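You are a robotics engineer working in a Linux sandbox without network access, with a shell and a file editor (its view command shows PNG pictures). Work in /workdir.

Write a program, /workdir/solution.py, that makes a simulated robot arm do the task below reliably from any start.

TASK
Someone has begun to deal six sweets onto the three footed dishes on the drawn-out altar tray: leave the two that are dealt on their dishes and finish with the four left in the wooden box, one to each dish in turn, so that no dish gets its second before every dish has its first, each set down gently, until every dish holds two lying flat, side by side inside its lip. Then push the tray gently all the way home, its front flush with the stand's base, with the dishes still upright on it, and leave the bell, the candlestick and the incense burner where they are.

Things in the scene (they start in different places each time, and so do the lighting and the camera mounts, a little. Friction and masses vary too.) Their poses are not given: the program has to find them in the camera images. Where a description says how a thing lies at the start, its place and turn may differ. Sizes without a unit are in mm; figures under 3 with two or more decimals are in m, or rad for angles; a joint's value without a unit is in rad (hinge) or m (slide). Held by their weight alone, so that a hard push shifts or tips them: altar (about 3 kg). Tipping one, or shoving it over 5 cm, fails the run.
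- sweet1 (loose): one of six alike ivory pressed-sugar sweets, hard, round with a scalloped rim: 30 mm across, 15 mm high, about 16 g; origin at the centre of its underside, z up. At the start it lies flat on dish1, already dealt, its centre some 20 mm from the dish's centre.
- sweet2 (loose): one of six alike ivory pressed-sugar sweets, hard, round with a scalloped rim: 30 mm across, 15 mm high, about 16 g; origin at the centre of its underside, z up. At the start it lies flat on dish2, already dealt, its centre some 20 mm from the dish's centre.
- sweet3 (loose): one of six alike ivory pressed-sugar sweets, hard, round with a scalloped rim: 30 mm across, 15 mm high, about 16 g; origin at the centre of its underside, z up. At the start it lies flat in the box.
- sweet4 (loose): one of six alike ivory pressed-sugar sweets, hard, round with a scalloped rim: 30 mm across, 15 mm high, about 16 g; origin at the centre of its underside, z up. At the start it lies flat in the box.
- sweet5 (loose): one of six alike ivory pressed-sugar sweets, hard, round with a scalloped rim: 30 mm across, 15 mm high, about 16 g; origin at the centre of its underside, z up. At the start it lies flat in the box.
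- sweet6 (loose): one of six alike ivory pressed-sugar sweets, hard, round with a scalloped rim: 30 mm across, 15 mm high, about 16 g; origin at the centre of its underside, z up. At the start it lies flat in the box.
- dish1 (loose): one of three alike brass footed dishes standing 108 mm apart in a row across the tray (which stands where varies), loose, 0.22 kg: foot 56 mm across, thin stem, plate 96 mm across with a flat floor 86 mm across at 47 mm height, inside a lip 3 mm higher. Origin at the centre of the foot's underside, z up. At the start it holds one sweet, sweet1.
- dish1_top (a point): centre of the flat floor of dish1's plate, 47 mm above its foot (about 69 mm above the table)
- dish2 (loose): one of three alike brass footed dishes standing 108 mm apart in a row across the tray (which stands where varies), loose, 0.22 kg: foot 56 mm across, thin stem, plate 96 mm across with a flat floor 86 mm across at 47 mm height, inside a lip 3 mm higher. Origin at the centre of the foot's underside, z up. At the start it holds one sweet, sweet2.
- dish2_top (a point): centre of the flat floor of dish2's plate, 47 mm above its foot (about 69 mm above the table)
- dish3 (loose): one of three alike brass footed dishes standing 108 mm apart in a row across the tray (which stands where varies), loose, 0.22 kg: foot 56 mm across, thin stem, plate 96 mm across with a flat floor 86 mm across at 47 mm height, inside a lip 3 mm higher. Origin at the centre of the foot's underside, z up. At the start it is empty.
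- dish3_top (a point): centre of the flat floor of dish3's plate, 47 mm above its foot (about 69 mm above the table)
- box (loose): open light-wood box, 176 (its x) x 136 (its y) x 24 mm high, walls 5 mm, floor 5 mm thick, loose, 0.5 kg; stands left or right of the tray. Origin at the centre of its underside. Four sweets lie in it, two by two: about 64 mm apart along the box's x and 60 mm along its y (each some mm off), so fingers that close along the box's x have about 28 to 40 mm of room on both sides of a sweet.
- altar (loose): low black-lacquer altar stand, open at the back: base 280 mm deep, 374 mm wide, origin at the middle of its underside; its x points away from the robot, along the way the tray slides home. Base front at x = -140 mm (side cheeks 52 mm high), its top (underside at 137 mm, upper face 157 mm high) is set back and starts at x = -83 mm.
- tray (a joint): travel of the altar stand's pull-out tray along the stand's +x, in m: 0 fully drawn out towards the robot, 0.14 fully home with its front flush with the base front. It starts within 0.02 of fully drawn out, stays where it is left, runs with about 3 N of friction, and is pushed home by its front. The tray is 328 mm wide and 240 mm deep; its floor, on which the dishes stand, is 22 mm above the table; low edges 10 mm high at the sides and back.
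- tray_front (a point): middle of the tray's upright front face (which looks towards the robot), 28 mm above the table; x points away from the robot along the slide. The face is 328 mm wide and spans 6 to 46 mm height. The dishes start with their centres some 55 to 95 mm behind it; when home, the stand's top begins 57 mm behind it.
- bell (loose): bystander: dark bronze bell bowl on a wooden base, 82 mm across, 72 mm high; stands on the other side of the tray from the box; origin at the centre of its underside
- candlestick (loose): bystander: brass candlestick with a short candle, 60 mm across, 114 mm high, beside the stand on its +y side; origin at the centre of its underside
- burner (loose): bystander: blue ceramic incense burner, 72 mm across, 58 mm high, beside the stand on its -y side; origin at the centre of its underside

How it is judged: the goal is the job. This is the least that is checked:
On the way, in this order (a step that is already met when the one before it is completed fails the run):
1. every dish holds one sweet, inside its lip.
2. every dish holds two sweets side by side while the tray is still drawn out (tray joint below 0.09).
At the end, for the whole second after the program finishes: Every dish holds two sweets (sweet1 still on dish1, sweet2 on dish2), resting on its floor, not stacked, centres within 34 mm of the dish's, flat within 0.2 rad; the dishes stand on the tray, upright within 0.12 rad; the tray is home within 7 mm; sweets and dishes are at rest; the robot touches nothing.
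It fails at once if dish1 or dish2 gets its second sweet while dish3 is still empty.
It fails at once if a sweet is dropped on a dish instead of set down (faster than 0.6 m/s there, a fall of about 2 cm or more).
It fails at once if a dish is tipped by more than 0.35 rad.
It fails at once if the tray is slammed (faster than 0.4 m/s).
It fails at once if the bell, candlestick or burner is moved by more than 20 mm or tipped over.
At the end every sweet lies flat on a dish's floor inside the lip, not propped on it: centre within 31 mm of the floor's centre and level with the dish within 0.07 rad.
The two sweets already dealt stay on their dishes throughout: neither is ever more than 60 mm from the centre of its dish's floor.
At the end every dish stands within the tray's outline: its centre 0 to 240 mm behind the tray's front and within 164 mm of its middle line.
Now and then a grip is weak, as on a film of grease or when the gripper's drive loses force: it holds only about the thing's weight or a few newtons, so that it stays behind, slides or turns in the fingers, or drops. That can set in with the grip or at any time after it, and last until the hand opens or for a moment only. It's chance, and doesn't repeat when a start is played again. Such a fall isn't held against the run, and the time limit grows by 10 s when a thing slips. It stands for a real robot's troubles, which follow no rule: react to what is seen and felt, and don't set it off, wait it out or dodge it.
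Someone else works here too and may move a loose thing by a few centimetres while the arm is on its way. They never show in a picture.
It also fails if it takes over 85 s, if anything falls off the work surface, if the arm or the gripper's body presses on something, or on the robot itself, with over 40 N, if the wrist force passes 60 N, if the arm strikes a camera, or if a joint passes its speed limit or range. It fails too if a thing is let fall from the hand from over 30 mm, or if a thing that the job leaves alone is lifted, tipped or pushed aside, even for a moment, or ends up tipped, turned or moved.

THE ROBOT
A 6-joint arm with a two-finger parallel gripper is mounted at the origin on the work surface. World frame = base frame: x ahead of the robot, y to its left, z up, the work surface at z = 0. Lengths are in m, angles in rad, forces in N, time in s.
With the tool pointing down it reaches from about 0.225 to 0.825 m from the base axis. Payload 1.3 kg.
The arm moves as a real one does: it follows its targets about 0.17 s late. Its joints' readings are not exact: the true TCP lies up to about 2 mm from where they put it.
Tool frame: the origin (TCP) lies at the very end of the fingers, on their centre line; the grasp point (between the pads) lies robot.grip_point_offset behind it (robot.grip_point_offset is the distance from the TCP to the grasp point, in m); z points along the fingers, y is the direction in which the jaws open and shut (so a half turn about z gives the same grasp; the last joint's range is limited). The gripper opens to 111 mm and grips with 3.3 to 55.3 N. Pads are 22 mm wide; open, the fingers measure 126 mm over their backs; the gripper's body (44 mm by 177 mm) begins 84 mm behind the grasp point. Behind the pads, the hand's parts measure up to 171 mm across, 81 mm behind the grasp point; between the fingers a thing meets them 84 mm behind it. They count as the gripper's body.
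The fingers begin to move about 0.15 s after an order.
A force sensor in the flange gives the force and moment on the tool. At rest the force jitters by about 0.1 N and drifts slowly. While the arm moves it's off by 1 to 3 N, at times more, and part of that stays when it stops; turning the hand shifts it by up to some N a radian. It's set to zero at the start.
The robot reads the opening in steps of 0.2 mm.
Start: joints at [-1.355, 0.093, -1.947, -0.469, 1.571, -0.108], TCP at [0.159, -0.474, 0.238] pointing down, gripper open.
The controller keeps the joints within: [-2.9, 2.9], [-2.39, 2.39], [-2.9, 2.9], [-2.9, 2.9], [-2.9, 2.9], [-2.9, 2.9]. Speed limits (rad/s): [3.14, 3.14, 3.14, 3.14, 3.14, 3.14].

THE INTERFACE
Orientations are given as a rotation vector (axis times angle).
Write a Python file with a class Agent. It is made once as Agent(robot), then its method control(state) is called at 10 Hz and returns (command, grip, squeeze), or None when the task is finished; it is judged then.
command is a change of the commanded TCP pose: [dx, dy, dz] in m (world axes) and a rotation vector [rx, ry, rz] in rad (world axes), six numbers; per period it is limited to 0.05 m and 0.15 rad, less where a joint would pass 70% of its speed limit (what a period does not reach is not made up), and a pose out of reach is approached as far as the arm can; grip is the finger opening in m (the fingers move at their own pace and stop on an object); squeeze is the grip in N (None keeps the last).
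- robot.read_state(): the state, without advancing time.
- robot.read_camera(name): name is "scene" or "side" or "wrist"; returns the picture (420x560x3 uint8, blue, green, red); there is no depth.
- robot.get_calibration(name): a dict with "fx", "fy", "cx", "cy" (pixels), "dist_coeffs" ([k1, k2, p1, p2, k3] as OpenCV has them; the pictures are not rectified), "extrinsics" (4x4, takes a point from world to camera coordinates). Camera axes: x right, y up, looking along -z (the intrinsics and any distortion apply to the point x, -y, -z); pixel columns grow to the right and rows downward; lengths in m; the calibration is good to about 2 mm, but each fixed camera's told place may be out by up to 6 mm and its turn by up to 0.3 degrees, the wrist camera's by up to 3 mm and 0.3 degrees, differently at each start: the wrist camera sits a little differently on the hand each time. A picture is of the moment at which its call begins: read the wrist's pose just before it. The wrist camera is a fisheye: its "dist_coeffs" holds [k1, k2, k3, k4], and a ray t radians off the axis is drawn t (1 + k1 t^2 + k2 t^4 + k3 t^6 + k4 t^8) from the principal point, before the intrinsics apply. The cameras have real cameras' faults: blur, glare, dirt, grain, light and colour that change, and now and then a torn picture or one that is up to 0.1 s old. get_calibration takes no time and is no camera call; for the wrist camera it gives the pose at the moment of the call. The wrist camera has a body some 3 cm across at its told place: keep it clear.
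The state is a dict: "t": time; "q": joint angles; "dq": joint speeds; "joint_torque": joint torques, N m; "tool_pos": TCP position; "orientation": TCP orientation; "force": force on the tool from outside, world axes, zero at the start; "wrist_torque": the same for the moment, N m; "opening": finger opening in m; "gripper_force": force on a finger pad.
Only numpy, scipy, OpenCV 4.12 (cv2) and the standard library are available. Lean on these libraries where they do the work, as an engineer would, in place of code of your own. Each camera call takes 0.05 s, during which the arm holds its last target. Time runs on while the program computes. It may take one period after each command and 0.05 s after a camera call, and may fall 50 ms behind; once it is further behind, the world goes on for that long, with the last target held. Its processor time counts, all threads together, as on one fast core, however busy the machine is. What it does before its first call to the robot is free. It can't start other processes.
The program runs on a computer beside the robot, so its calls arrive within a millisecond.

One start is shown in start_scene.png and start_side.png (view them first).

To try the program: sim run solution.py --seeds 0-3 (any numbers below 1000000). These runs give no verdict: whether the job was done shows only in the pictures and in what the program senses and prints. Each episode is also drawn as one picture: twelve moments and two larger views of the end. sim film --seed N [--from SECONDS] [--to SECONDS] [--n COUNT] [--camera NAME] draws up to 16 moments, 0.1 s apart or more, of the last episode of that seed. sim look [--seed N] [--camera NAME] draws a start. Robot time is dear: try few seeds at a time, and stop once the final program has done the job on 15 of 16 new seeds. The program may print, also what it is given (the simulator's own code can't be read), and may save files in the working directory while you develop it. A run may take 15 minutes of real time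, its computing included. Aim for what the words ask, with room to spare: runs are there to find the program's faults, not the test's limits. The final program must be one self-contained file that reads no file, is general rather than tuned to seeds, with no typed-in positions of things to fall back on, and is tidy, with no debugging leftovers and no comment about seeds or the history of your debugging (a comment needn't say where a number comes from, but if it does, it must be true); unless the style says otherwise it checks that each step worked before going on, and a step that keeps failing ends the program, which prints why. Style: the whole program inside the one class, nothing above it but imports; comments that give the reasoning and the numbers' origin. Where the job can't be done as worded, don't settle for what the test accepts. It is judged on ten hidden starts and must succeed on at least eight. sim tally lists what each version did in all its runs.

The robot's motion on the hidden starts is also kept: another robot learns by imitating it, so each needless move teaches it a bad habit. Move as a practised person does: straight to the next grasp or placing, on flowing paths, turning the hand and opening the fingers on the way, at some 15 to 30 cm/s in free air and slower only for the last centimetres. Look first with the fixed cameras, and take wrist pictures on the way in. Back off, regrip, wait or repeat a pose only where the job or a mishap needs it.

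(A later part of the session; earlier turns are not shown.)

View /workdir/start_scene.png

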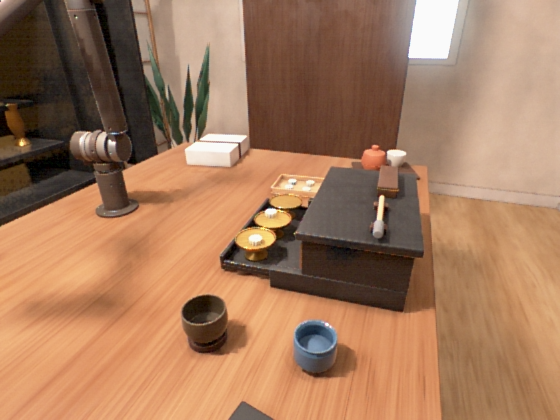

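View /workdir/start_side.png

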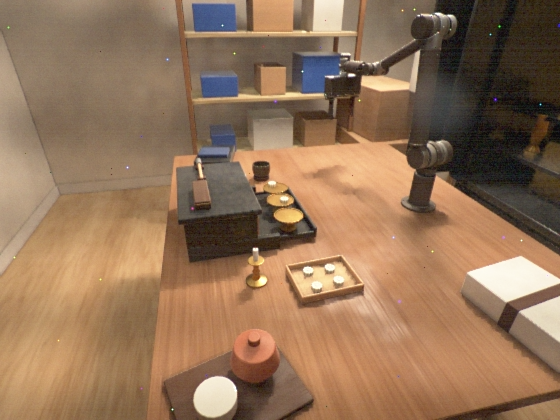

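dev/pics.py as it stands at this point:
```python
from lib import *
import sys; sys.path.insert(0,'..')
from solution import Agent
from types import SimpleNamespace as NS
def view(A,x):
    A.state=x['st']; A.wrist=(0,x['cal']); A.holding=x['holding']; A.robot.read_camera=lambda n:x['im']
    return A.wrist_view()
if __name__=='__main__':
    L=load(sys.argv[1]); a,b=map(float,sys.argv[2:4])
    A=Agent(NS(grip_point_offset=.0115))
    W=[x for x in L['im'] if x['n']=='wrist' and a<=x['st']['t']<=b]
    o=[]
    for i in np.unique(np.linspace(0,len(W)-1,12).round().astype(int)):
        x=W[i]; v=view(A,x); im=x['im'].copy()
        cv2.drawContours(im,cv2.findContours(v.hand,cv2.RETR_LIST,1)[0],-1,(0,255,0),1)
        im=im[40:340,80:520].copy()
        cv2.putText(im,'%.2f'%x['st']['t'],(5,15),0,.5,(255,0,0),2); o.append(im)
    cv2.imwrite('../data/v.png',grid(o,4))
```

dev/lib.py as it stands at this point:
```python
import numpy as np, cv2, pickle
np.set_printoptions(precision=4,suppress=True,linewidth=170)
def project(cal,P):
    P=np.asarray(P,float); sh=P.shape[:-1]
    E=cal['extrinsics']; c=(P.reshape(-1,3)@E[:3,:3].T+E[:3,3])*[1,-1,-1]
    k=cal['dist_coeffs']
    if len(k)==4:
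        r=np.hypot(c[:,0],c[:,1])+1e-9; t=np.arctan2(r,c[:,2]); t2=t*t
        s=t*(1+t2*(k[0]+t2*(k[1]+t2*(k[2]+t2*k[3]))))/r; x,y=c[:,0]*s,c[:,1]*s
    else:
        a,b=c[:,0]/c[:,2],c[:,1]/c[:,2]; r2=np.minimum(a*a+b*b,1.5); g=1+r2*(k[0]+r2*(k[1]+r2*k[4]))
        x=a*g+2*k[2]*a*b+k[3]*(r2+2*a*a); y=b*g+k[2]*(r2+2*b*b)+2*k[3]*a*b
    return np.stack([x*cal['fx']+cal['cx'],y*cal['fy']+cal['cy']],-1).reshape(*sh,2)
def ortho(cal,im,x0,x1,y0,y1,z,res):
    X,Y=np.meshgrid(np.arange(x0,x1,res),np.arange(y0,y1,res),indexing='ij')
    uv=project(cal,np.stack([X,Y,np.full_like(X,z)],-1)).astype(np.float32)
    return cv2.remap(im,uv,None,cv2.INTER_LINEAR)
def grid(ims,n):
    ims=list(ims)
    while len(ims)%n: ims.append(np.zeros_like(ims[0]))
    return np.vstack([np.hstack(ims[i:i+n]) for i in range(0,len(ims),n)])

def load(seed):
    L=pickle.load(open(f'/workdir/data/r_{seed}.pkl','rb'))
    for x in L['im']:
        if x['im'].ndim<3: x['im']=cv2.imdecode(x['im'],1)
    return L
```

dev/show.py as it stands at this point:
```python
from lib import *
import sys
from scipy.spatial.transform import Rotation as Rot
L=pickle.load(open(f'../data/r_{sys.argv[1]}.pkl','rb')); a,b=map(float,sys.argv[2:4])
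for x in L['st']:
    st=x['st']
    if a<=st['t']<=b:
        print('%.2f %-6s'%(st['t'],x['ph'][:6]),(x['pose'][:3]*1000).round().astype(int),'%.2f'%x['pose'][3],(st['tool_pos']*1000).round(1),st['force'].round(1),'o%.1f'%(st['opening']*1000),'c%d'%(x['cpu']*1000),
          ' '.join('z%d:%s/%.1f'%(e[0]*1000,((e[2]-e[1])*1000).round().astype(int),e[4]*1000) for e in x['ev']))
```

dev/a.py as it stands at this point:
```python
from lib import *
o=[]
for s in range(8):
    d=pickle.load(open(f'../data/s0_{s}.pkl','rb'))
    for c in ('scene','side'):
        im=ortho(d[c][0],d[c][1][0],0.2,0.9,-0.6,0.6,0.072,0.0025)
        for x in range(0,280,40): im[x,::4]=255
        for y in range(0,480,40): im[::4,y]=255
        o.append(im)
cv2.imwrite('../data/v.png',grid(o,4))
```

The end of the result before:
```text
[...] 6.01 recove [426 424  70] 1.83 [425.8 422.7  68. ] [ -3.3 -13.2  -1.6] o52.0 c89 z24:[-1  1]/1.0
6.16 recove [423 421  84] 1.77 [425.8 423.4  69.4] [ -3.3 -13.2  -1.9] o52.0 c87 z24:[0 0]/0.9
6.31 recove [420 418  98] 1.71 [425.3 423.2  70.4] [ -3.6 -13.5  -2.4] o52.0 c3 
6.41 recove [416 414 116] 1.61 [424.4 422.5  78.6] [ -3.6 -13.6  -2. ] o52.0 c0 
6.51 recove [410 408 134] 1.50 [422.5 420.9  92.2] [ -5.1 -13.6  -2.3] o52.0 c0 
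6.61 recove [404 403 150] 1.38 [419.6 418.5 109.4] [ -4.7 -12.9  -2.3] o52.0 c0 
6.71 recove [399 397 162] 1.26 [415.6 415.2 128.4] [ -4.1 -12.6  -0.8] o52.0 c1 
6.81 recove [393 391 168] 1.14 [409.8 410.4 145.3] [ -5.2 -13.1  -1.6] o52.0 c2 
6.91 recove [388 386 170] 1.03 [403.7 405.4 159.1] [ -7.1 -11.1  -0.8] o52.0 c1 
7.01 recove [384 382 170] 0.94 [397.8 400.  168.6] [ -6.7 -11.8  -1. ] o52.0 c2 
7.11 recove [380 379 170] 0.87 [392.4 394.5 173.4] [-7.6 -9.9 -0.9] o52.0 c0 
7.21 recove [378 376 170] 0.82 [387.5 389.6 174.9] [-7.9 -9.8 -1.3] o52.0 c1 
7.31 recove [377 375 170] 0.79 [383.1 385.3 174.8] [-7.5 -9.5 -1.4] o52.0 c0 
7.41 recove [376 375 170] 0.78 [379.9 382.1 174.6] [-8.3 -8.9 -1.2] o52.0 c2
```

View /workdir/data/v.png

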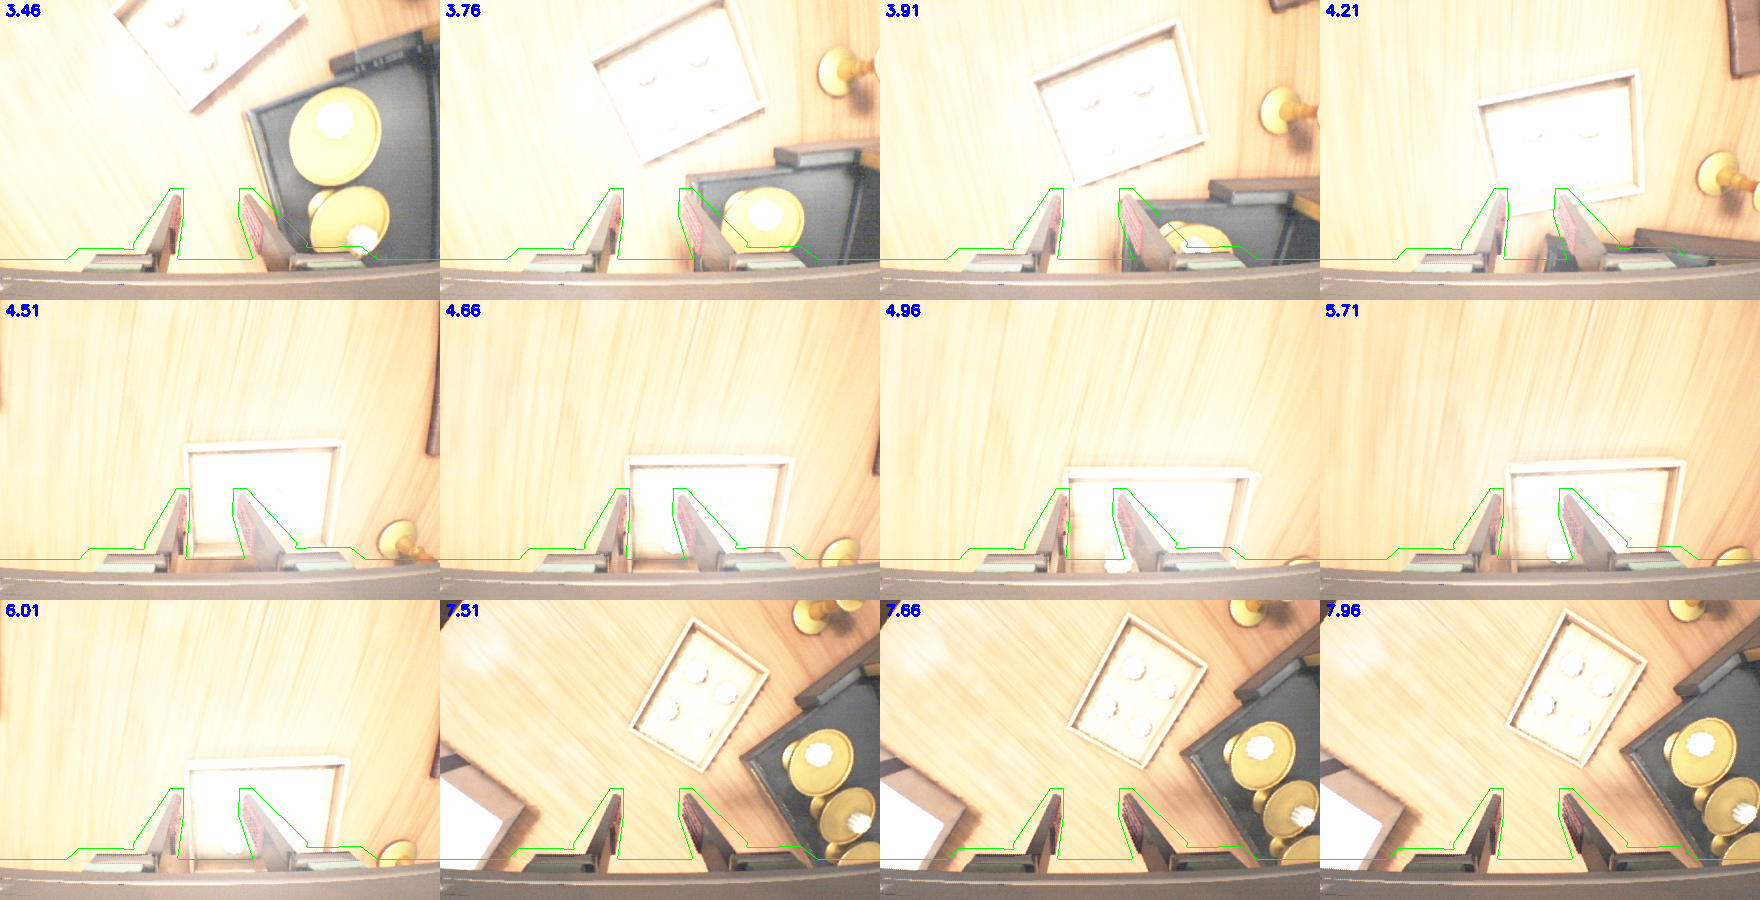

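```bash
cd /workdir/dev; cat > mk.py <<'E'
# cut labelled samples: (view, holder pose in that picture, true sweet offsets)
from pics import *
S=[]
A=Agent(NS(grip_point_offset=.0115))
for seed in (0,1,2,3,8,9,10,11):
    L=load(seed); E=L['end']; box=E['box']; T=L['st']
    gr=[(T[i]['st']['t'],T[i]['pose'][:2]) for i in range(1,len(T)) if T[i]['ph']=='place' and T[i-1]['ph']=='pick']
    pl=[(T[i]['st']['t'],T[i]['pose'][:2]) for i in range(1,len(T)) if T[i]['ph']!='place' and T[i-1]['ph']=='place']
    if seed==0:
        x=[x for x in L['im'] if 7.6<x['st']['t']][0]; v=view(A,x)
        xy,yaw,_=A.find([v],A.box_rim(),.024,box.xy,(.03,.03),.002,box.yaw+np.linspace(-.1,.1,5))
        sc,_=A.sweet_map(v,.02,xy,(.05,.05),yaw); gr=[(99,xy+A.turned(a,yaw)) for a,_ in A.peaks(sc,.001,4)]; print(gr,A.peaks(sc,.001,4))
    for x in L['im']:
        v=view(A,x) if x['n']=='wrist' else NS(cal=x['cal'],picture=x['im'],hand=None); t=x['st']['t']
        for h in [box]+E['dishes']:
            d=A.dist(h.xy,A.eye(v.cal)[:2])
            if d>(0.3 if x['n']=='wrist' else 0.8 if h is box else 2): continue
            if h is box:
                xy,yaw,sc=A.find([v],A.box_rim(),.024,h.xy,(.02,.02),.002,h.yaw+np.linspace(-.06,.06,3))
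                tr=[A.turned(p-h.xy,-h.yaw) for tt,p in gr if tt>t]
            else:
                xy,yaw,sc=A.find([v],A.circle(.048),.072,h.xy,(.02,.02),.0015)
                tr=[p-h.xy for p,_ in A.contents(h) if not any(tt>t and A.dist(p,q)<.012 for tt,q in pl)]
            if sc>.45: S.append((seed,t,x['n'],v,h is box,xy,yaw,tr,h.half,h.floor))
print(len(S)); pickle.dump(S,open('/tmp/S.pkl','wb'))
im=load(0)['im']; print([np.bincount(x['im'][:,:,0].ravel(),minlength=256)[246:] for x in im[6:8]])
E
python3 mk.py
cat > ev.py <<'E'
from pics import *
S=pickle.load(open('/tmp/S.pkl','rb')); A=Agent(NS(grip_point_offset=.0115))
def smap(s,eps=3,band=0,sat=0,lam=0,sig=1.1,floor_share=.67):
    seed,t,n,v,isbox,c,yaw,tr,half,fl=s; z=fl+.015; step=.001
    G=A.grid(half+.016,step); ground=c+A.turned(G,yaw)
    px=A.project(v.cal,np.dstack([ground,np.full(G.shape[:2],z)])).astype(np.float32)
    raw=cv2.remap(v.picture[:,:,0],px,None,1).astype(np.float32); top=cv2.GaussianBlur(raw,(0,0),sig)
    hid=cv2.remap(np.zeros((420,560),np.uint8) if v.hand is None else v.hand,px,None,0,borderValue=1)
    hid=cv2.dilate(hid,np.ones((3,3),np.uint8))
    if sat: hid|=cv2.erode((top>sat).astype(np.uint8),np.ones((3,3),np.uint8))
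    if band:
        e=A.eye(v.cal); el=A.turned(e[:2]-c,-yaw)
        def out(h):
            p=G+(G-el)*(z-h)/(e[2]-z)
            return (np.abs(p)-half).max(-1) if isbox else np.linalg.norm(p,axis=-1)-half[0]
        r=out(.024 if isbox else .072); f=out(fl)
        hid|=((np.maximum(r,f)>-band)&(r<.005+band)).astype(np.uint8)
    val=1-hid.astype(np.float32)
    gx,gy=cv2.Sobel(top,-1,0,1,scale=1/8),cv2.Sobel(top,-1,1,0,scale=1/8)
    m=np.sqrt(gx*gx+gy*gy+eps**2); E=[-gx/m*val,-gy/m*val]
    o=A.circle(.014); size=np.array(val.shape)-2*np.round(half/step).astype(int); cells=tuple((np.round(o[:,:2]/step).astype(int)+size//2).T)
    def cor(f,w):
        k=np.zeros(size,np.float32); np.add.at(k,cells,w/72); return cv2.matchTemplate(f,k,cv2.TM_CCORR)
    cs,sn=np.cos(o[:,2]),np.sin(o[:,2]); vis=cor(val,np.ones(72)); tot=cor(E[0],cs)+cor(E[1],sn)
    if lam:
        mean=tot/np.maximum(vis,.1)
        bx=cor(E[0],cs*cs)+cor(E[1],sn*cs)-mean*cor(val,cs); by=cor(E[0],cs*sn)+cor(E[1],sn*sn)-mean*cor(val,sn)
        tot=tot-lam*np.hypot(bx,by)
    return cv2.GaussianBlur(tot/np.maximum(vis,floor_share),(0,0),.7),vis,top
def evaluate(**k):
    R=[]
    for s in S[::2]+[s for s in S if s[0]==0]:
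        sc,vis,_=smap(s,**k); G=A.grid(s[8],.001)
        ok=((np.abs(G)<s[8]-.011).all(-1) if s[4] else np.linalg.norm(G,axis=-1)<.036)&(vis>.6)
        for p in s[7]:
            d=np.linalg.norm(G-p,axis=-1); near=(d<.006); i=np.argmax(np.where(near,sc,-9))
            if vis.ravel()[i]>.6: R.append((s[0],s[4],1,sc.ravel()[i]))
            ok&=d>.02
        if ok.any(): R.append((s[0],s[4],0,sc[ok].max()))
    R=np.array(R); t=''
    for b in (1,0):
        T=R[(R[:,1]==b)&(R[:,2]==1),3]; F=R[(R[:,1]==b)&(R[:,2]==0),3]
        t+=' | %s n%d true p1,5,10,50 %s false p50,95,99,100 %s'%('box' if b else 'dish',len(T),np.percentile(T,[1,5,10,50]).round(2),np.percentile(F,[50,95,99,100]).round(2))
    print(k,t)
if __name__=='__main__':
    for k in ({},dict(eps=1.5),dict(lam=1),dict(band=.003),dict(band=.003,sat=251),dict(band=.003,sat=251,lam=1),dict(band=.003,sat=251,eps=1.5),dict(band=.003,sat=251,eps=1.5,lam=1),dict(band=.003,sat=251,eps=5)): evaluate(**k)
E
python3 ev.py
```

```text
[(99, array([0.5197, 0.43  ])), (99, array([0.534 , 0.3778])), (99, array([0.4555, 0.4186])), (99, array([0.4729, 0.3607]))] [(array([0.0321, 0.0235]), 0.8085258603096008), (array([ 0.0302, -0.0306]), 0.791667640209198), (array([-0.0326,  0.0318]), 0.7555813789367676), (array([-0.0332, -0.0287]), 0.7370634078979492)]
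1190
[array([ 666, 1157,  250,  606,  573, 1033,  232, 2819,  199, 9714]), array([ 283,  504,  249,  546,  537,  986,  226, 3289,  154, 8357])]
{}  | box n470 true p1,5,10,50 [0.07 0.17 0.23 0.89] false p50,95,99,100 [0.56 0.71 0.89 0.9 ] | dish n382 true p1,5,10,50 [0.42 0.71 0.82 0.94] false p50,95,99,100 [0.43 0.6  0.64 0.66]
{'eps': 1.5}  | box n471 true p1,5,10,50 [0.08 0.28 0.36 0.93] false p50,95,99,100 [0.65 0.83 0.93 0.94] | dish n382 true p1,5,10,50 [0.58 0.84 0.89 0.96] false p50,95,99,100 [0.53 0.7  0.75 0.77]
{'lam': 1}  | box n470 true p1,5,10,50 [-0.12  0.07  0.12  0.86] false p50,95,99,100 [0.4  0.66 0.86 0.87] | dish n382 true p1,5,10,50 [0.28 0.63 0.72 0.93] false p50,95,99,100 [0.32 0.52 0.57 0.58]
{'band': 0.003}  | box n470 true p1,5,10,50 [0.07 0.17 0.23 0.89] false p50,95,99,100 [0.54 0.7  0.89 0.9 ] | dish n370 true p1,5,10,50 [0.42 0.68 0.79 0.94] false p50,95,99,100 [0.35 0.53 0.69 0.79]
{'band': 0.003, 'sat': 251}  | box n398 true p1,5,10,50 [0.07 0.57 0.7  0.9 ] false p50,95,99,100 [0.55 0.71 0.89 0.9 ] | dish n366 true p1,5,10,50 [0.62 0.74 0.82 0.94] false p50,95,99,100 [0.35 0.53 0.69 0.79]
{'band': 0.003, 'sat': 251, 'lam': 1}  | box n397 true p1,5,10,50 [-0.15  0.48  0.63  0.88] false p50,95,99,100 [0.4  0.66 0.86 0.87] | dish n362 true p1,5,10,50 [0.53 0.68 0.78 0.93] false p50,95,99,100 [0.26 0.46 0.59 0.73]
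{'band': 0.003, 'sat': 251, 'eps': 1.5}  | box n399 true p1,5,10,50 [0.07 0.69 0.82 0.94] false p50,95,99,100 [0.66 0.82 0.93 0.94] | dish n366 true p1,5,10,50 [0.73 0.84 0.88 0.96] false p50,95,99,100 [0.47 0.65 0.76 0.81]
{'band': 0.003, 'sat': 251, 'eps': 1.5, 'lam': 1}  | box n399 true p1,5,10,50 [-0.16  0.55  0.77  0.93] false p50,95,99,100 [0.55 0.78 0.91 0.92] | dish n362 true p1,5,10,50 [0.64 0.81 0.85 0.95] false p50,95,99,100 [0.38 0.59 0.69 0.78]
{'band': 0.003, 'sat': 251, 'eps': 5}  | box n398 true p1,5,10,50 [0.06 0.45 0.59 0.84] false p50,95,99,100 [0.46 0.6  0.82 0.84] | dish n364 true p1,5,10,50 [0.48 0.62 0.74 0.92] false p50,95,99,100 [0.26 0.43 0.62 0.73]
```

```bash
cd /workdir/dev; cat > ev2.py <<'E'
from ev import *
R=[]
for s in S[::2]+[s for s in S if s[0]==0]:
    sc,vis,top=smap(s,band=.003,sat=251); G=A.grid(s[8],.001)
    ok=((np.abs(G)<s[8]-.011).all(-1) if s[4] else np.linalg.norm(G,axis=-1)<.036)&(vis>.6)
    for p in s[7]: ok&=np.linalg.norm(G-p,axis=-1)>.02
    if ok.any():
        m=np.where(ok,sc,-1); i,j=np.unravel_index(m.argmax(),m.shape)
        im=np.zeros((200,200,3),np.uint8); im[:top.shape[0],:top.shape[1]]=top[...,None]
        cv2.circle(im,(int(j)+16,int(i)+16),14,(0,0,255)); cv2.putText(im,'%d %.1f %.2f'%(s[0],s[1],m.max()),(2,195),0,.5,(0,255,0),2)
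        R.append((s[4],m.max(),im))
o=[]
for b in (1,0):
    r=sorted([x for x in R if x[0]==b],key=lambda x:-x[1]); o+=[x[2] for x in r[:108:6]]
cv2.imwrite('../data/v.png',grid(o,9))
E
python3 ev2.py
```

View /workdir/data/v.png

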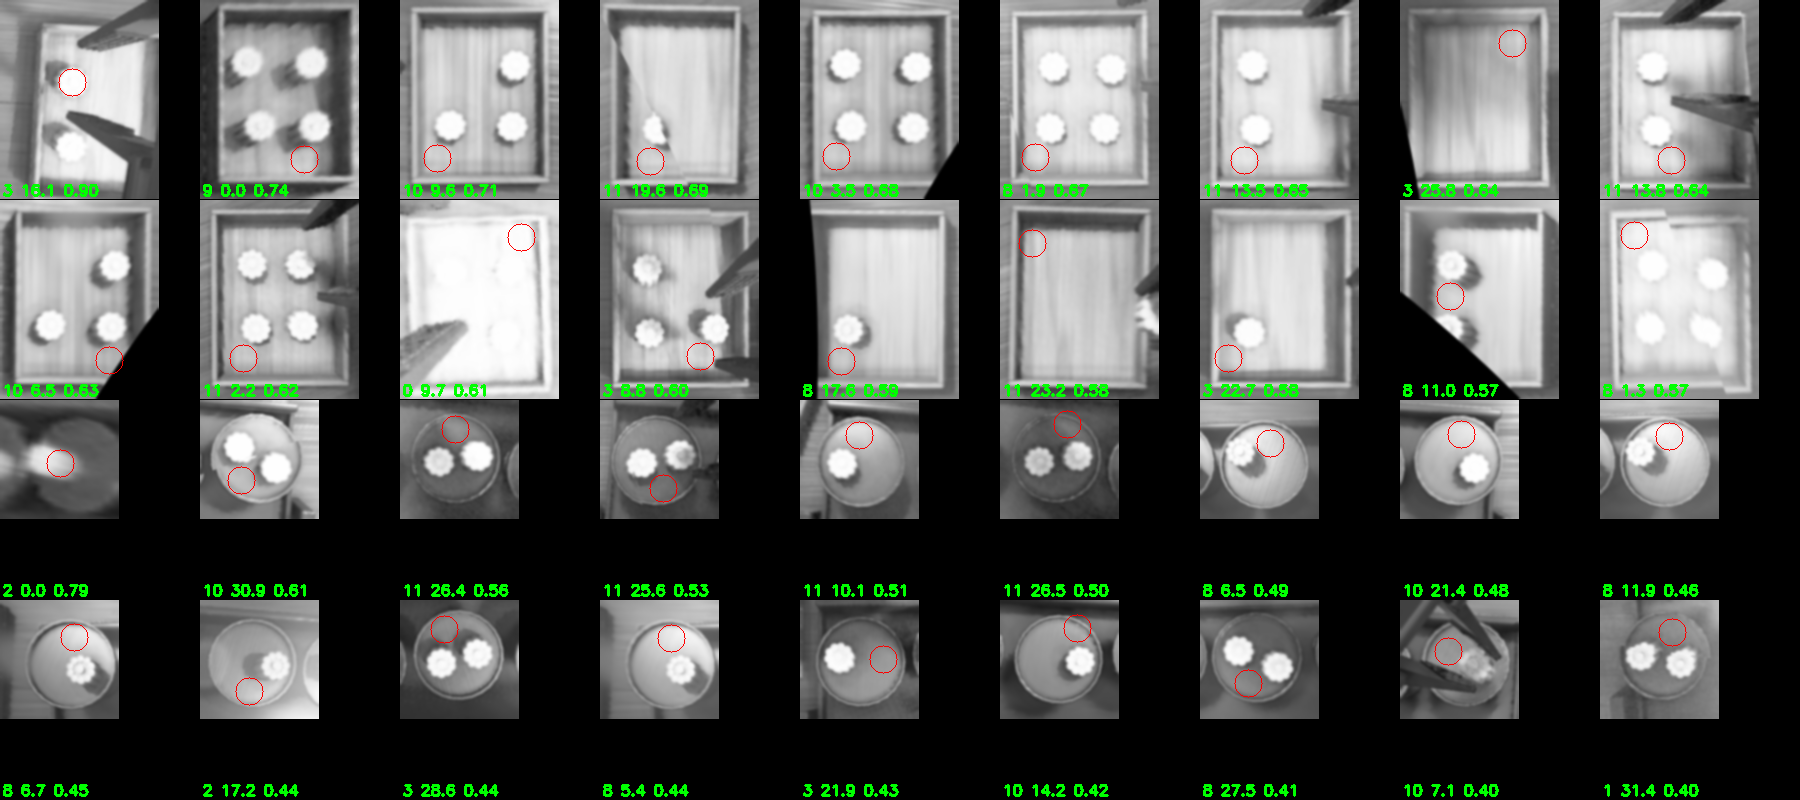

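```bash
cd /workdir/dev; python3 - <<'E'
s=open('ev.py').read()
s=s.replace("floor_share=.67):","floor_share=.67,hp=0,kr=0,ratio=0,gate=0,sharp=0):")
s=s.replace("top=cv2.GaussianBlur(raw,(0,0),sig)","top=cv2.GaussianBlur(raw,(0,0),sig); red=cv2.GaussianBlur(cv2.remap(v.picture[:,:,2],px,None,1).astype(np.float32),(0,0),sig)")
s=s.replace("    gx,gy=cv2.Sobel(top,-1,0,1,scale=1/8),cv2.Sobel(top,-1,1,0,scale=1/8)","""    f=top-kr*red
    if ratio: f=(1-ratio)*top+ratio*230*(top+10)/(red+10)
    if hp: f=f-hp*cv2.GaussianBlur(f,(0,0),3)
    gx,gy=cv2.Sobel(f,-1,0,1,scale=1/8),cv2.Sobel(f,-1,1,0,scale=1/8)""")
s=s.replace("    return cv2.GaussianBlur(tot","""    if gate:
        q=(top+10)/(red+10); R=np.linalg.norm(A.grid((.016,.016),.001),axis=-1)
        ki=(R<.011).astype(np.float32); val2=1-cv2.remap(np.zeros((420,560),np.uint8) if v.hand is None else v.hand,px,None,0,borderValue=1).astype(np.float32)
        qi=cv2.matchTemplate(q*val2,ki,cv2.TM_CCORR)/np.maximum(cv2.matchTemplate(val2,ki,cv2.TM_CCORR),1)
        inside=(np.abs(G)<half).all(-1) if isbox else np.linalg.norm(G,axis=-1)<.04
        sel=inside&(val2>0)
        med=np.percentile(q[sel],30) if sel.any() else 0
        tot=tot*np.clip((qi-med)/(gate*max(1-med,.03)),0.0,1)
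    return cv2.GaussianBlur(tot""")
s=s[:s.index("if __name__")]+"""if __name__=='__main__':
    B=dict(sat=251)
    for k in eval(sys.argv[1]): evaluate(**{**B,**k})
"""
s=s.replace("[s for s in S if s[0]==0]","[s for s in S[1::2] if s[0]==0]").replace("S=pickle.load(open('/tmp/S.pkl','rb'));","S=[s for s in pickle.load(open('/tmp/S.pkl','rb')) if s[2]=='wrist' and not (s[0]==3 and s[4])];")
open('ev.py','w').write(s)
E
python3 ev.py "[{},dict(hp=1,eps=2),dict(hp=1,eps=2,band=.003),dict(hp=1,eps=1,band=.003),dict(kr=.6,eps=2),dict(kr=.8,eps=2),dict(kr=.6,eps=2,band=.003),dict(ratio=1),dict(ratio=.7,band=.003),dict(gate=.5),dict(gate=.5,band=.003),dict(gate=.5,band=.003,hp=1,eps=1.5),dict(gate=.6,hp=.7,eps=1.5),dict(kr=.5,hp=.8,eps=1.5,band=.003)]"
```

```text
{'sat': 251}  | box n340 true p1,5,10,50 [0.45 0.64 0.74 0.91] false p50,95,99,100 [0.57 0.7  0.74 0.75] | dish n388 true p1,5,10,50 [0.68 0.78 0.85 0.95] false p50,95,99,100 [0.44 0.6  0.64 0.66]
{'sat': 251, 'hp': 1, 'eps': 2}  | box n335 true p1,5,10,50 [0.39 0.53 0.58 0.77] false p50,95,99,100 [0.39 0.53 0.55 0.57] | dish n383 true p1,5,10,50 [0.46 0.57 0.61 0.81] false p50,95,99,100 [0.33 0.44 0.48 0.52]
{'sat': 251, 'hp': 1, 'eps': 2, 'band': 0.003}  | box n335 true p1,5,10,50 [0.39 0.53 0.58 0.77] false p50,95,99,100 [0.37 0.53 0.56 0.61] | dish n370 true p1,5,10,50 [0.38 0.56 0.61 0.8 ] false p50,95,99,100 [0.26 0.43 0.49 0.55]
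{'sat': 251, 'hp': 1, 'eps': 1, 'band': 0.003}  | box n337 true p1,5,10,50 [0.46 0.6  0.69 0.82] false p50,95,99,100 [0.45 0.59 0.62 0.7 ] | dish n370 true p1,5,10,50 [0.4  0.59 0.66 0.82] false p50,95,99,100 [0.33 0.48 0.57 0.64]
{'sat': 251, 'kr': 0.6, 'eps': 2}  | box n342 true p1,5,10,50 [0.53 0.74 0.81 0.93] false p50,95,99,100 [0.58 0.75 0.79 0.8 ] | dish n390 true p1,5,10,50 [0.69 0.82 0.9  0.96] false p50,95,99,100 [0.36 0.62 0.69 0.71]
{'sat': 251, 'kr': 0.8, 'eps': 2}  | box n342 true p1,5,10,50 [0.52 0.71 0.78 0.93] false p50,95,99,100 [0.55 0.74 0.78 0.79] | dish n392 true p1,5,10,50 [0.65 0.8  0.88 0.96] false p50,95,99,100 [0.34 0.62 0.68 0.71]
{'sat': 251, 'kr': 0.6, 'eps': 2, 'band': 0.003}  | box n342 true p1,5,10,50 [0.53 0.74 0.81 0.93] false p50,95,99,100 [0.56 0.75 0.79 0.8 ] | dish n382 true p1,5,10,50 [0.69 0.81 0.88 0.96] false p50,95,99,100 [0.32 0.56 0.62 0.69]
{'sat': 251, 'ratio': 1}  | box n341 true p1,5,10,50 [0.33 0.5  0.57 0.87] false p50,95,99,100 [0.45 0.64 0.68 0.7 ] | dish n389 true p1,5,10,50 [0.48 0.65 0.78 0.94] false p50,95,99,100 [0.27 0.53 0.58 0.62]
{'sat': 251, 'ratio': 0.7, 'band': 0.003}  | box n342 true p1,5,10,50 [0.41 0.59 0.68 0.89] false p50,95,99,100 [0.47 0.65 0.69 0.72] | dish n379 true p1,5,10,50 [0.55 0.7  0.82 0.95] false p50,95,99,100 [0.25 0.46 0.52 0.64]
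{'sat': 251, 'gate': 0.5}  | box n339 true p1,5,10,50 [0.45 0.64 0.75 0.91] false p50,95,99,100 [0.41 0.63 0.68 0.74] | dish n388 true p1,5,10,50 [0.68 0.78 0.85 0.95] false p50,95,99,100 [0.19 0.57 0.62 0.65]
{'sat': 251, 'gate': 0.5, 'band': 0.003}  | box n339 true p1,5,10,50 [0.45 0.64 0.75 0.91] false p50,95,99,100 [0.4  0.63 0.68 0.74] | dish n379 true p1,5,10,50 [0.65 0.78 0.83 0.94] false p50,95,99,100 [0.14 0.46 0.51 0.56]
{'sat': 251, 'gate': 0.5, 'band': 0.003, 'hp': 1, 'eps': 1.5}  | box n336 true p1,5,10,50 [0.43 0.56 0.63 0.8 ] false p50,95,99,100 [0.26 0.44 0.52 0.53] | dish n370 true p1,5,10,50 [0.39 0.56 0.64 0.81] false p50,95,99,100 [0.11 0.25 0.34 0.37]
{'sat': 251, 'gate': 0.6, 'hp': 0.7, 'eps': 1.5}  | box n338 true p1,5,10,50 [0.47 0.66 0.74 0.87] false p50,95,99,100 [0.32 0.53 0.6  0.64] | dish n387 true p1,5,10,50 [0.63 0.73 0.77 0.89] false p50,95,99,100 [0.14 0.42 0.47 0.49]
{'sat': 251, 'kr': 0.5, 'hp': 0.8, 'eps': 1.5, 'band': 0.003}  | box n339 true p1,5,10,50 [0.44 0.63 0.7  0.85] false p50,95,99,100 [0.44 0.59 0.62 0.64] | dish n373 true p1,5,10,50 [0.55 0.68 0.72 0.88] false p50,95,99,100 [0.31 0.47 0.51 0.58]
```

```bash
cd /workdir/dev; python3 - <<'E'
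s=open('ev.py').read()
s=s.replace("sharp=0):","head=0,cap=6):")
s=s.replace("    m=np.sqrt(gx*gx","    if head: eps=np.clip(head*(255-cv2.GaussianBlur(top,(0,0),3)),eps,cap)\n    m=np.sqrt(gx*gx")
open('ev.py','w').write(s)
E
python3 ev.py "[dict(head=.1,eps=1),dict(head=.1,eps=1,hp=.7),dict(head=.06,eps=1,hp=.7),dict(head=.06,eps=1,hp=.7,cap=4,gate=.6),dict(head=.06,eps=1,hp=.7,cap=4,gate=.8),dict(head=.06,eps=1,hp=.7,cap=4,gate=1),dict(head=.1,eps=1,gate=.8),dict(hp=.7,eps=1.5,gate=.8),dict(hp=.7,eps=1.5,gate=1),dict(hp=.7,eps=1.5,gate=.8,lam=.7),dict(hp=.5,eps=1.5,gate=.8,sat=249),dict(hp=.7,eps=1.5,gate=.8,sig=1.4)]"
```

```text
{'sat': 251, 'head': 0.1, 'eps': 1}  | box n339 true p1,5,10,50 [0.56 0.81 0.86 0.92] false p50,95,99,100 [0.48 0.68 0.72 0.74] | dish n388 true p1,5,10,50 [0.82 0.86 0.88 0.93] false p50,95,99,100 [0.36 0.58 0.65 0.75]
{'sat': 251, 'head': 0.1, 'eps': 1, 'hp': 0.7}  | box n339 true p1,5,10,50 [0.45 0.67 0.75 0.83] false p50,95,99,100 [0.34 0.5  0.56 0.6 ] | dish n385 true p1,5,10,50 [0.6  0.7  0.74 0.85] false p50,95,99,100 [0.27 0.37 0.43 0.51]
{'sat': 251, 'head': 0.06, 'eps': 1, 'hp': 0.7}  | box n339 true p1,5,10,50 [0.47 0.69 0.78 0.87] false p50,95,99,100 [0.4  0.55 0.62 0.63] | dish n385 true p1,5,10,50 [0.64 0.72 0.76 0.87] false p50,95,99,100 [0.29 0.41 0.48 0.59]
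{'sat': 251, 'head': 0.06, 'eps': 1, 'hp': 0.7, 'cap': 4, 'gate': 0.6}  | box n339 true p1,5,10,50 [0.47 0.71 0.78 0.87] false p50,95,99,100 [0.29 0.49 0.56 0.62] | dish n385 true p1,5,10,50 [0.64 0.72 0.78 0.88] false p50,95,99,100 [0.13 0.39 0.46 0.59]
{'sat': 251, 'head': 0.06, 'eps': 1, 'hp': 0.7, 'cap': 4, 'gate': 0.8}  | box n339 true p1,5,10,50 [0.45 0.71 0.78 0.87] false p50,95,99,100 [0.22 0.43 0.49 0.54] | dish n385 true p1,5,10,50 [0.64 0.72 0.78 0.88] false p50,95,99,100 [0.1  0.38 0.46 0.58]
{'sat': 251, 'head': 0.06, 'eps': 1, 'hp': 0.7, 'cap': 4, 'gate': 1}  | box n339 true p1,5,10,50 [0.36 0.63 0.71 0.82] false p50,95,99,100 [0.18 0.34 0.39 0.46] | dish n385 true p1,5,10,50 [0.61 0.66 0.7  0.82] false p50,95,99,100 [0.08 0.3  0.39 0.46]
{'sat': 251, 'head': 0.1, 'eps': 1, 'gate': 0.8}  | box n340 true p1,5,10,50 [0.55 0.8  0.86 0.92] false p50,95,99,100 [0.28 0.59 0.66 0.74] | dish n388 true p1,5,10,50 [0.82 0.86 0.88 0.93] false p50,95,99,100 [0.11 0.55 0.65 0.75]
{'sat': 251, 'hp': 0.7, 'eps': 1.5, 'gate': 0.8}  | box n338 true p1,5,10,50 [0.45 0.66 0.74 0.87] false p50,95,99,100 [0.24 0.44 0.53 0.53] | dish n387 true p1,5,10,50 [0.63 0.73 0.77 0.89] false p50,95,99,100 [0.11 0.36 0.44 0.48]
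{'sat': 251, 'hp': 0.7, 'eps': 1.5, 'gate': 1}  | box n338 true p1,5,10,50 [0.37 0.63 0.69 0.81] false p50,95,99,100 [0.19 0.35 0.43 0.44] | dish n386 true p1,5,10,50 [0.61 0.69 0.72 0.83] false p50,95,99,100 [0.08 0.3  0.36 0.41]
{'sat': 251, 'hp': 0.7, 'eps': 1.5, 'gate': 0.8, 'lam': 0.7}  | box n338 true p1,5,10,50 [0.25 0.58 0.68 0.85] false p50,95,99,100 [0.19 0.35 0.45 0.49] | dish n386 true p1,5,10,50 [0.53 0.65 0.7  0.87] false p50,95,99,100 [0.08 0.31 0.35 0.44]
{'sat': 249, 'hp': 0.5, 'eps': 1.5, 'gate': 0.8}  | box n329 true p1,5,10,50 [0.48 0.76 0.82 0.9 ] false p50,95,99,100 [0.28 0.52 0.6  0.6 ] | dish n383 true p1,5,10,50 [0.75 0.82 0.85 0.92] false p50,95,99,100 [0.11 0.46 0.53 0.58]
{'sat': 251, 'hp': 0.7, 'eps': 1.5, 'gate': 0.8, 'sig': 1.4}  | box n337 true p1,5,10,50 [0.48 0.66 0.74 0.89] false p50,95,99,100 [0.24 0.46 0.54 0.55] | dish n387 true p1,5,10,50 [0.63 0.76 0.8  0.92] false p50,95,99,100 [0.11 0.38 0.45 0.48]
```

```bash
cd /workdir/dev; python3 - <<'E'
from lib import *
for s in (1,2,3,8,9,10,11):
    L=pickle.load(open(f'../data/r_{s}.pkl','rb'))
    print(s,[(round(x['st']['t'],1),x['ph'][:4],int(e[0]*1000),((e[2]-e[1])*1000).round().tolist()) for x in L['st'] for e in x['ev'] if np.linalg.norm(e[2]-e[1])>.018])
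E
python3 show.py 3 14.5 18 | cut -c1-170; python3 pics.py 3 8 22
```

View /workdir/data/v.png

```text
1 []
2 [(3.3, 'pick', 24, [-12.0, -17.0]), (7.0, 'plac', 72, [-12.0, -17.0])]
3 [(15.6, 'pick', 24, [-14.0, -24.0]), (15.8, 'pick', 24, [3.0, 22.0]), (16.0, 'pick', 24, [-5.0, -22.0]), (16.6, 'pick', 24, [9.0, 21.0]), (23.3, 'pick', 24, [1.0, -20.0]), (23.4, 'pick', 24, [2.0, 20.0]), (28.4, 'push', 46, [24.0, 0.0])]
8 []
9 [(12.7, 'plac', 72, [-5.0, -22.0]), (13.1, 'plac', 72, [-8.0, -17.0])]
10 []
11 []
14.50 pick   [ 448 -189  118] -1.33 [ 464.6 -120.7  120.5] [-0.   0.5 -1.3] o52.0 c6 
14.60 pick   [ 442 -215  118] -1.39 [ 457.2 -146.3  120.5] [-0.  -0.2 -1.9] o52.0 c3 
14.70 pick   [ 437 -242  118] -1.44 [ 451.8 -172.7  122.2] [-0.5  0.4 -0.6] o52.0 c6 
14.80 pick   [ 429 -279  117] -1.51 [ 446.1 -199.   122.6] [ 0.2 -0.1 -1.4] o52.0 c42 z24:[0 0]/1.1 z20:[-1  0]/4.7
14.95 pick   [ 422 -307  103] -1.57 [ 436.7 -237.5  122.8] [-0.4  0.6 -1.5] o52.0 c47 z24:[-4 -9]/1.3 z20:[-5 -8]/3.7
15.10 pick   [ 418 -327   85] -1.61 [ 428.3 -273.8  121.9] [ 0.5 -0.5  1.1] o52.0 c38 z24:[ 0 -1]/1.4 z20:[2 3]/3.1
15.25 pick   [ 416 -337   67] -1.63 [ 419.6 -303.2  110. ] [-0.7 -0.1 -1.2] o52.0 c55 z24:[ 0 -2]/1.5 z20:[1 2]/2.6
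15.40 pick   [ 416 -337   49] -1.63 [ 414.2 -324.8   93.5] [ 0.   0.1 -2.2] o52.0 c61 z24:[ 0 -2]/1.6 z20:[1 1]/2.2
15.55 pick   [ 416 -337   44] -1.69 [ 411.8 -337.7   75.9] [-0.4 -1.4 -1.9] o52.0 c58 z24:[-14 -24]/4.3 z20:[1 1]/1.8
15.70 pick   [ 416 -337   53] -1.69 [ 414.3 -342.1   60.2] [ 1.5 -1.3 -2.1] o52.0 c57 z24:[12 -2]/1.8 z20:[ 1 -2]/1.4
15.85 pick   [ 416 -337   49] -1.68 [ 415.4 -340.9   51.5] [-0.1 -0.6 -2.7] o52.0 c49 z24:[ 3 22]/3.3 z20:[0 1]/1.0
16.00 pick   [ 416 -337   58] -1.61 [ 414.4 -340.    50.6] [ 0.6 -0.8 -2.5] o52.0 c44 z24:[ -5 -22]/3.3 z20:[0 0]/0.9
16.15 pick   [ 416 -337   53] -1.49 [ 414.7 -339.3   50.4] [-0.2 -0.6 -2.1] o52.0 c48 z24:[-8  0]/1.2 z20:[0 0]/0.8
16.30 pick   [ 416 -337   51] -1.37 [ 415.2 -337.1   52.9] [ 0.6 -1.  -0.6] o52.0 c53 z24:[6 1]/1.0 z20:[0 0]/0.9
16.45 pick   [ 416 -337   47] -1.25 [ 415.3 -336.9   53. ] [-0.1 -0.6 -0.9] o52.0 c62 z24:[4 1]/0.9 z20:[0 0]/0.8
16.60 pick   [ 416 -337   50] -1.19 [ 416.2 -337.7   53.8] [-0.7  0.1 -1.8] o52.0 c62 z24:[ 9 21]/3.3 z20:[0 0]/0.8
16.75 pick   [ 416 -336   53] -1.19 [ 416.1 -337.6   51. ] [-0.5 -0.7 -2.1] o52.0 c44 z24:[-2  2]/1.3 z20:[0 0]/0.8
16.90 pick   [ 416 -336   53] -1.26 [ 415.9 -337.5   50.9] [-0.2  0.5 -1.3] o52.0 c45 z24:[ 0 -2]/1.0 z20:[0 0]/0.8
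17.05 pick   [ 417 -336   50] -1.38 [ 415.  -336.4   49.9] [-0.2  0.3 -1.6] o52.0 c52 z24:[ 1 -1]/0.9 z20:[0 0]/0.8
17.20 pick   [ 417 -336   45] -1.50 [ 415.6 -336.1   50.7] [ 0.6  0.5 -1. ] o52.0 c55 z24:[ 1 -1]/0.9 z20:[0 0]/0.8
17.35 pick   [ 417 -336   40] -1.61 [ 415.8 -336.    50.8] [-0.  -0.1 -1.1] o52.0 c59 z24:[0 0]/0.9 z20:[0 0]/0.8
17.50 pick   [ 417 -336   22] -1.67 [ 417.3 -337.4   50.6] [ 0.2 -0.8 -1.8] o52.0 c57 z24:[-1  0]/0.9 z20:[0 0]/0.8
17.65 pick   [ 417 -336   10] -1.68 [ 417.9 -337.7   45.8] [ 0.3 -0.8 -0.7] o52.0 c44 z24:[-3  0]/0.9 z20:[0 0]/0.8
17.80 pick   [ 416 -337    9] -1.68 [ 417.3 -337.4   30.9] [ 0.2 -0.2 -0.3] o52.0 c48 z24:[-5  0]/1.0 z20:[ 0 -1]/0.9
17.95 pick   [ 416 -337    9] -1.68 [ 416.9 -336.7   16.9] [-0.2 -0.5 -2.1] o52.0 c2
```

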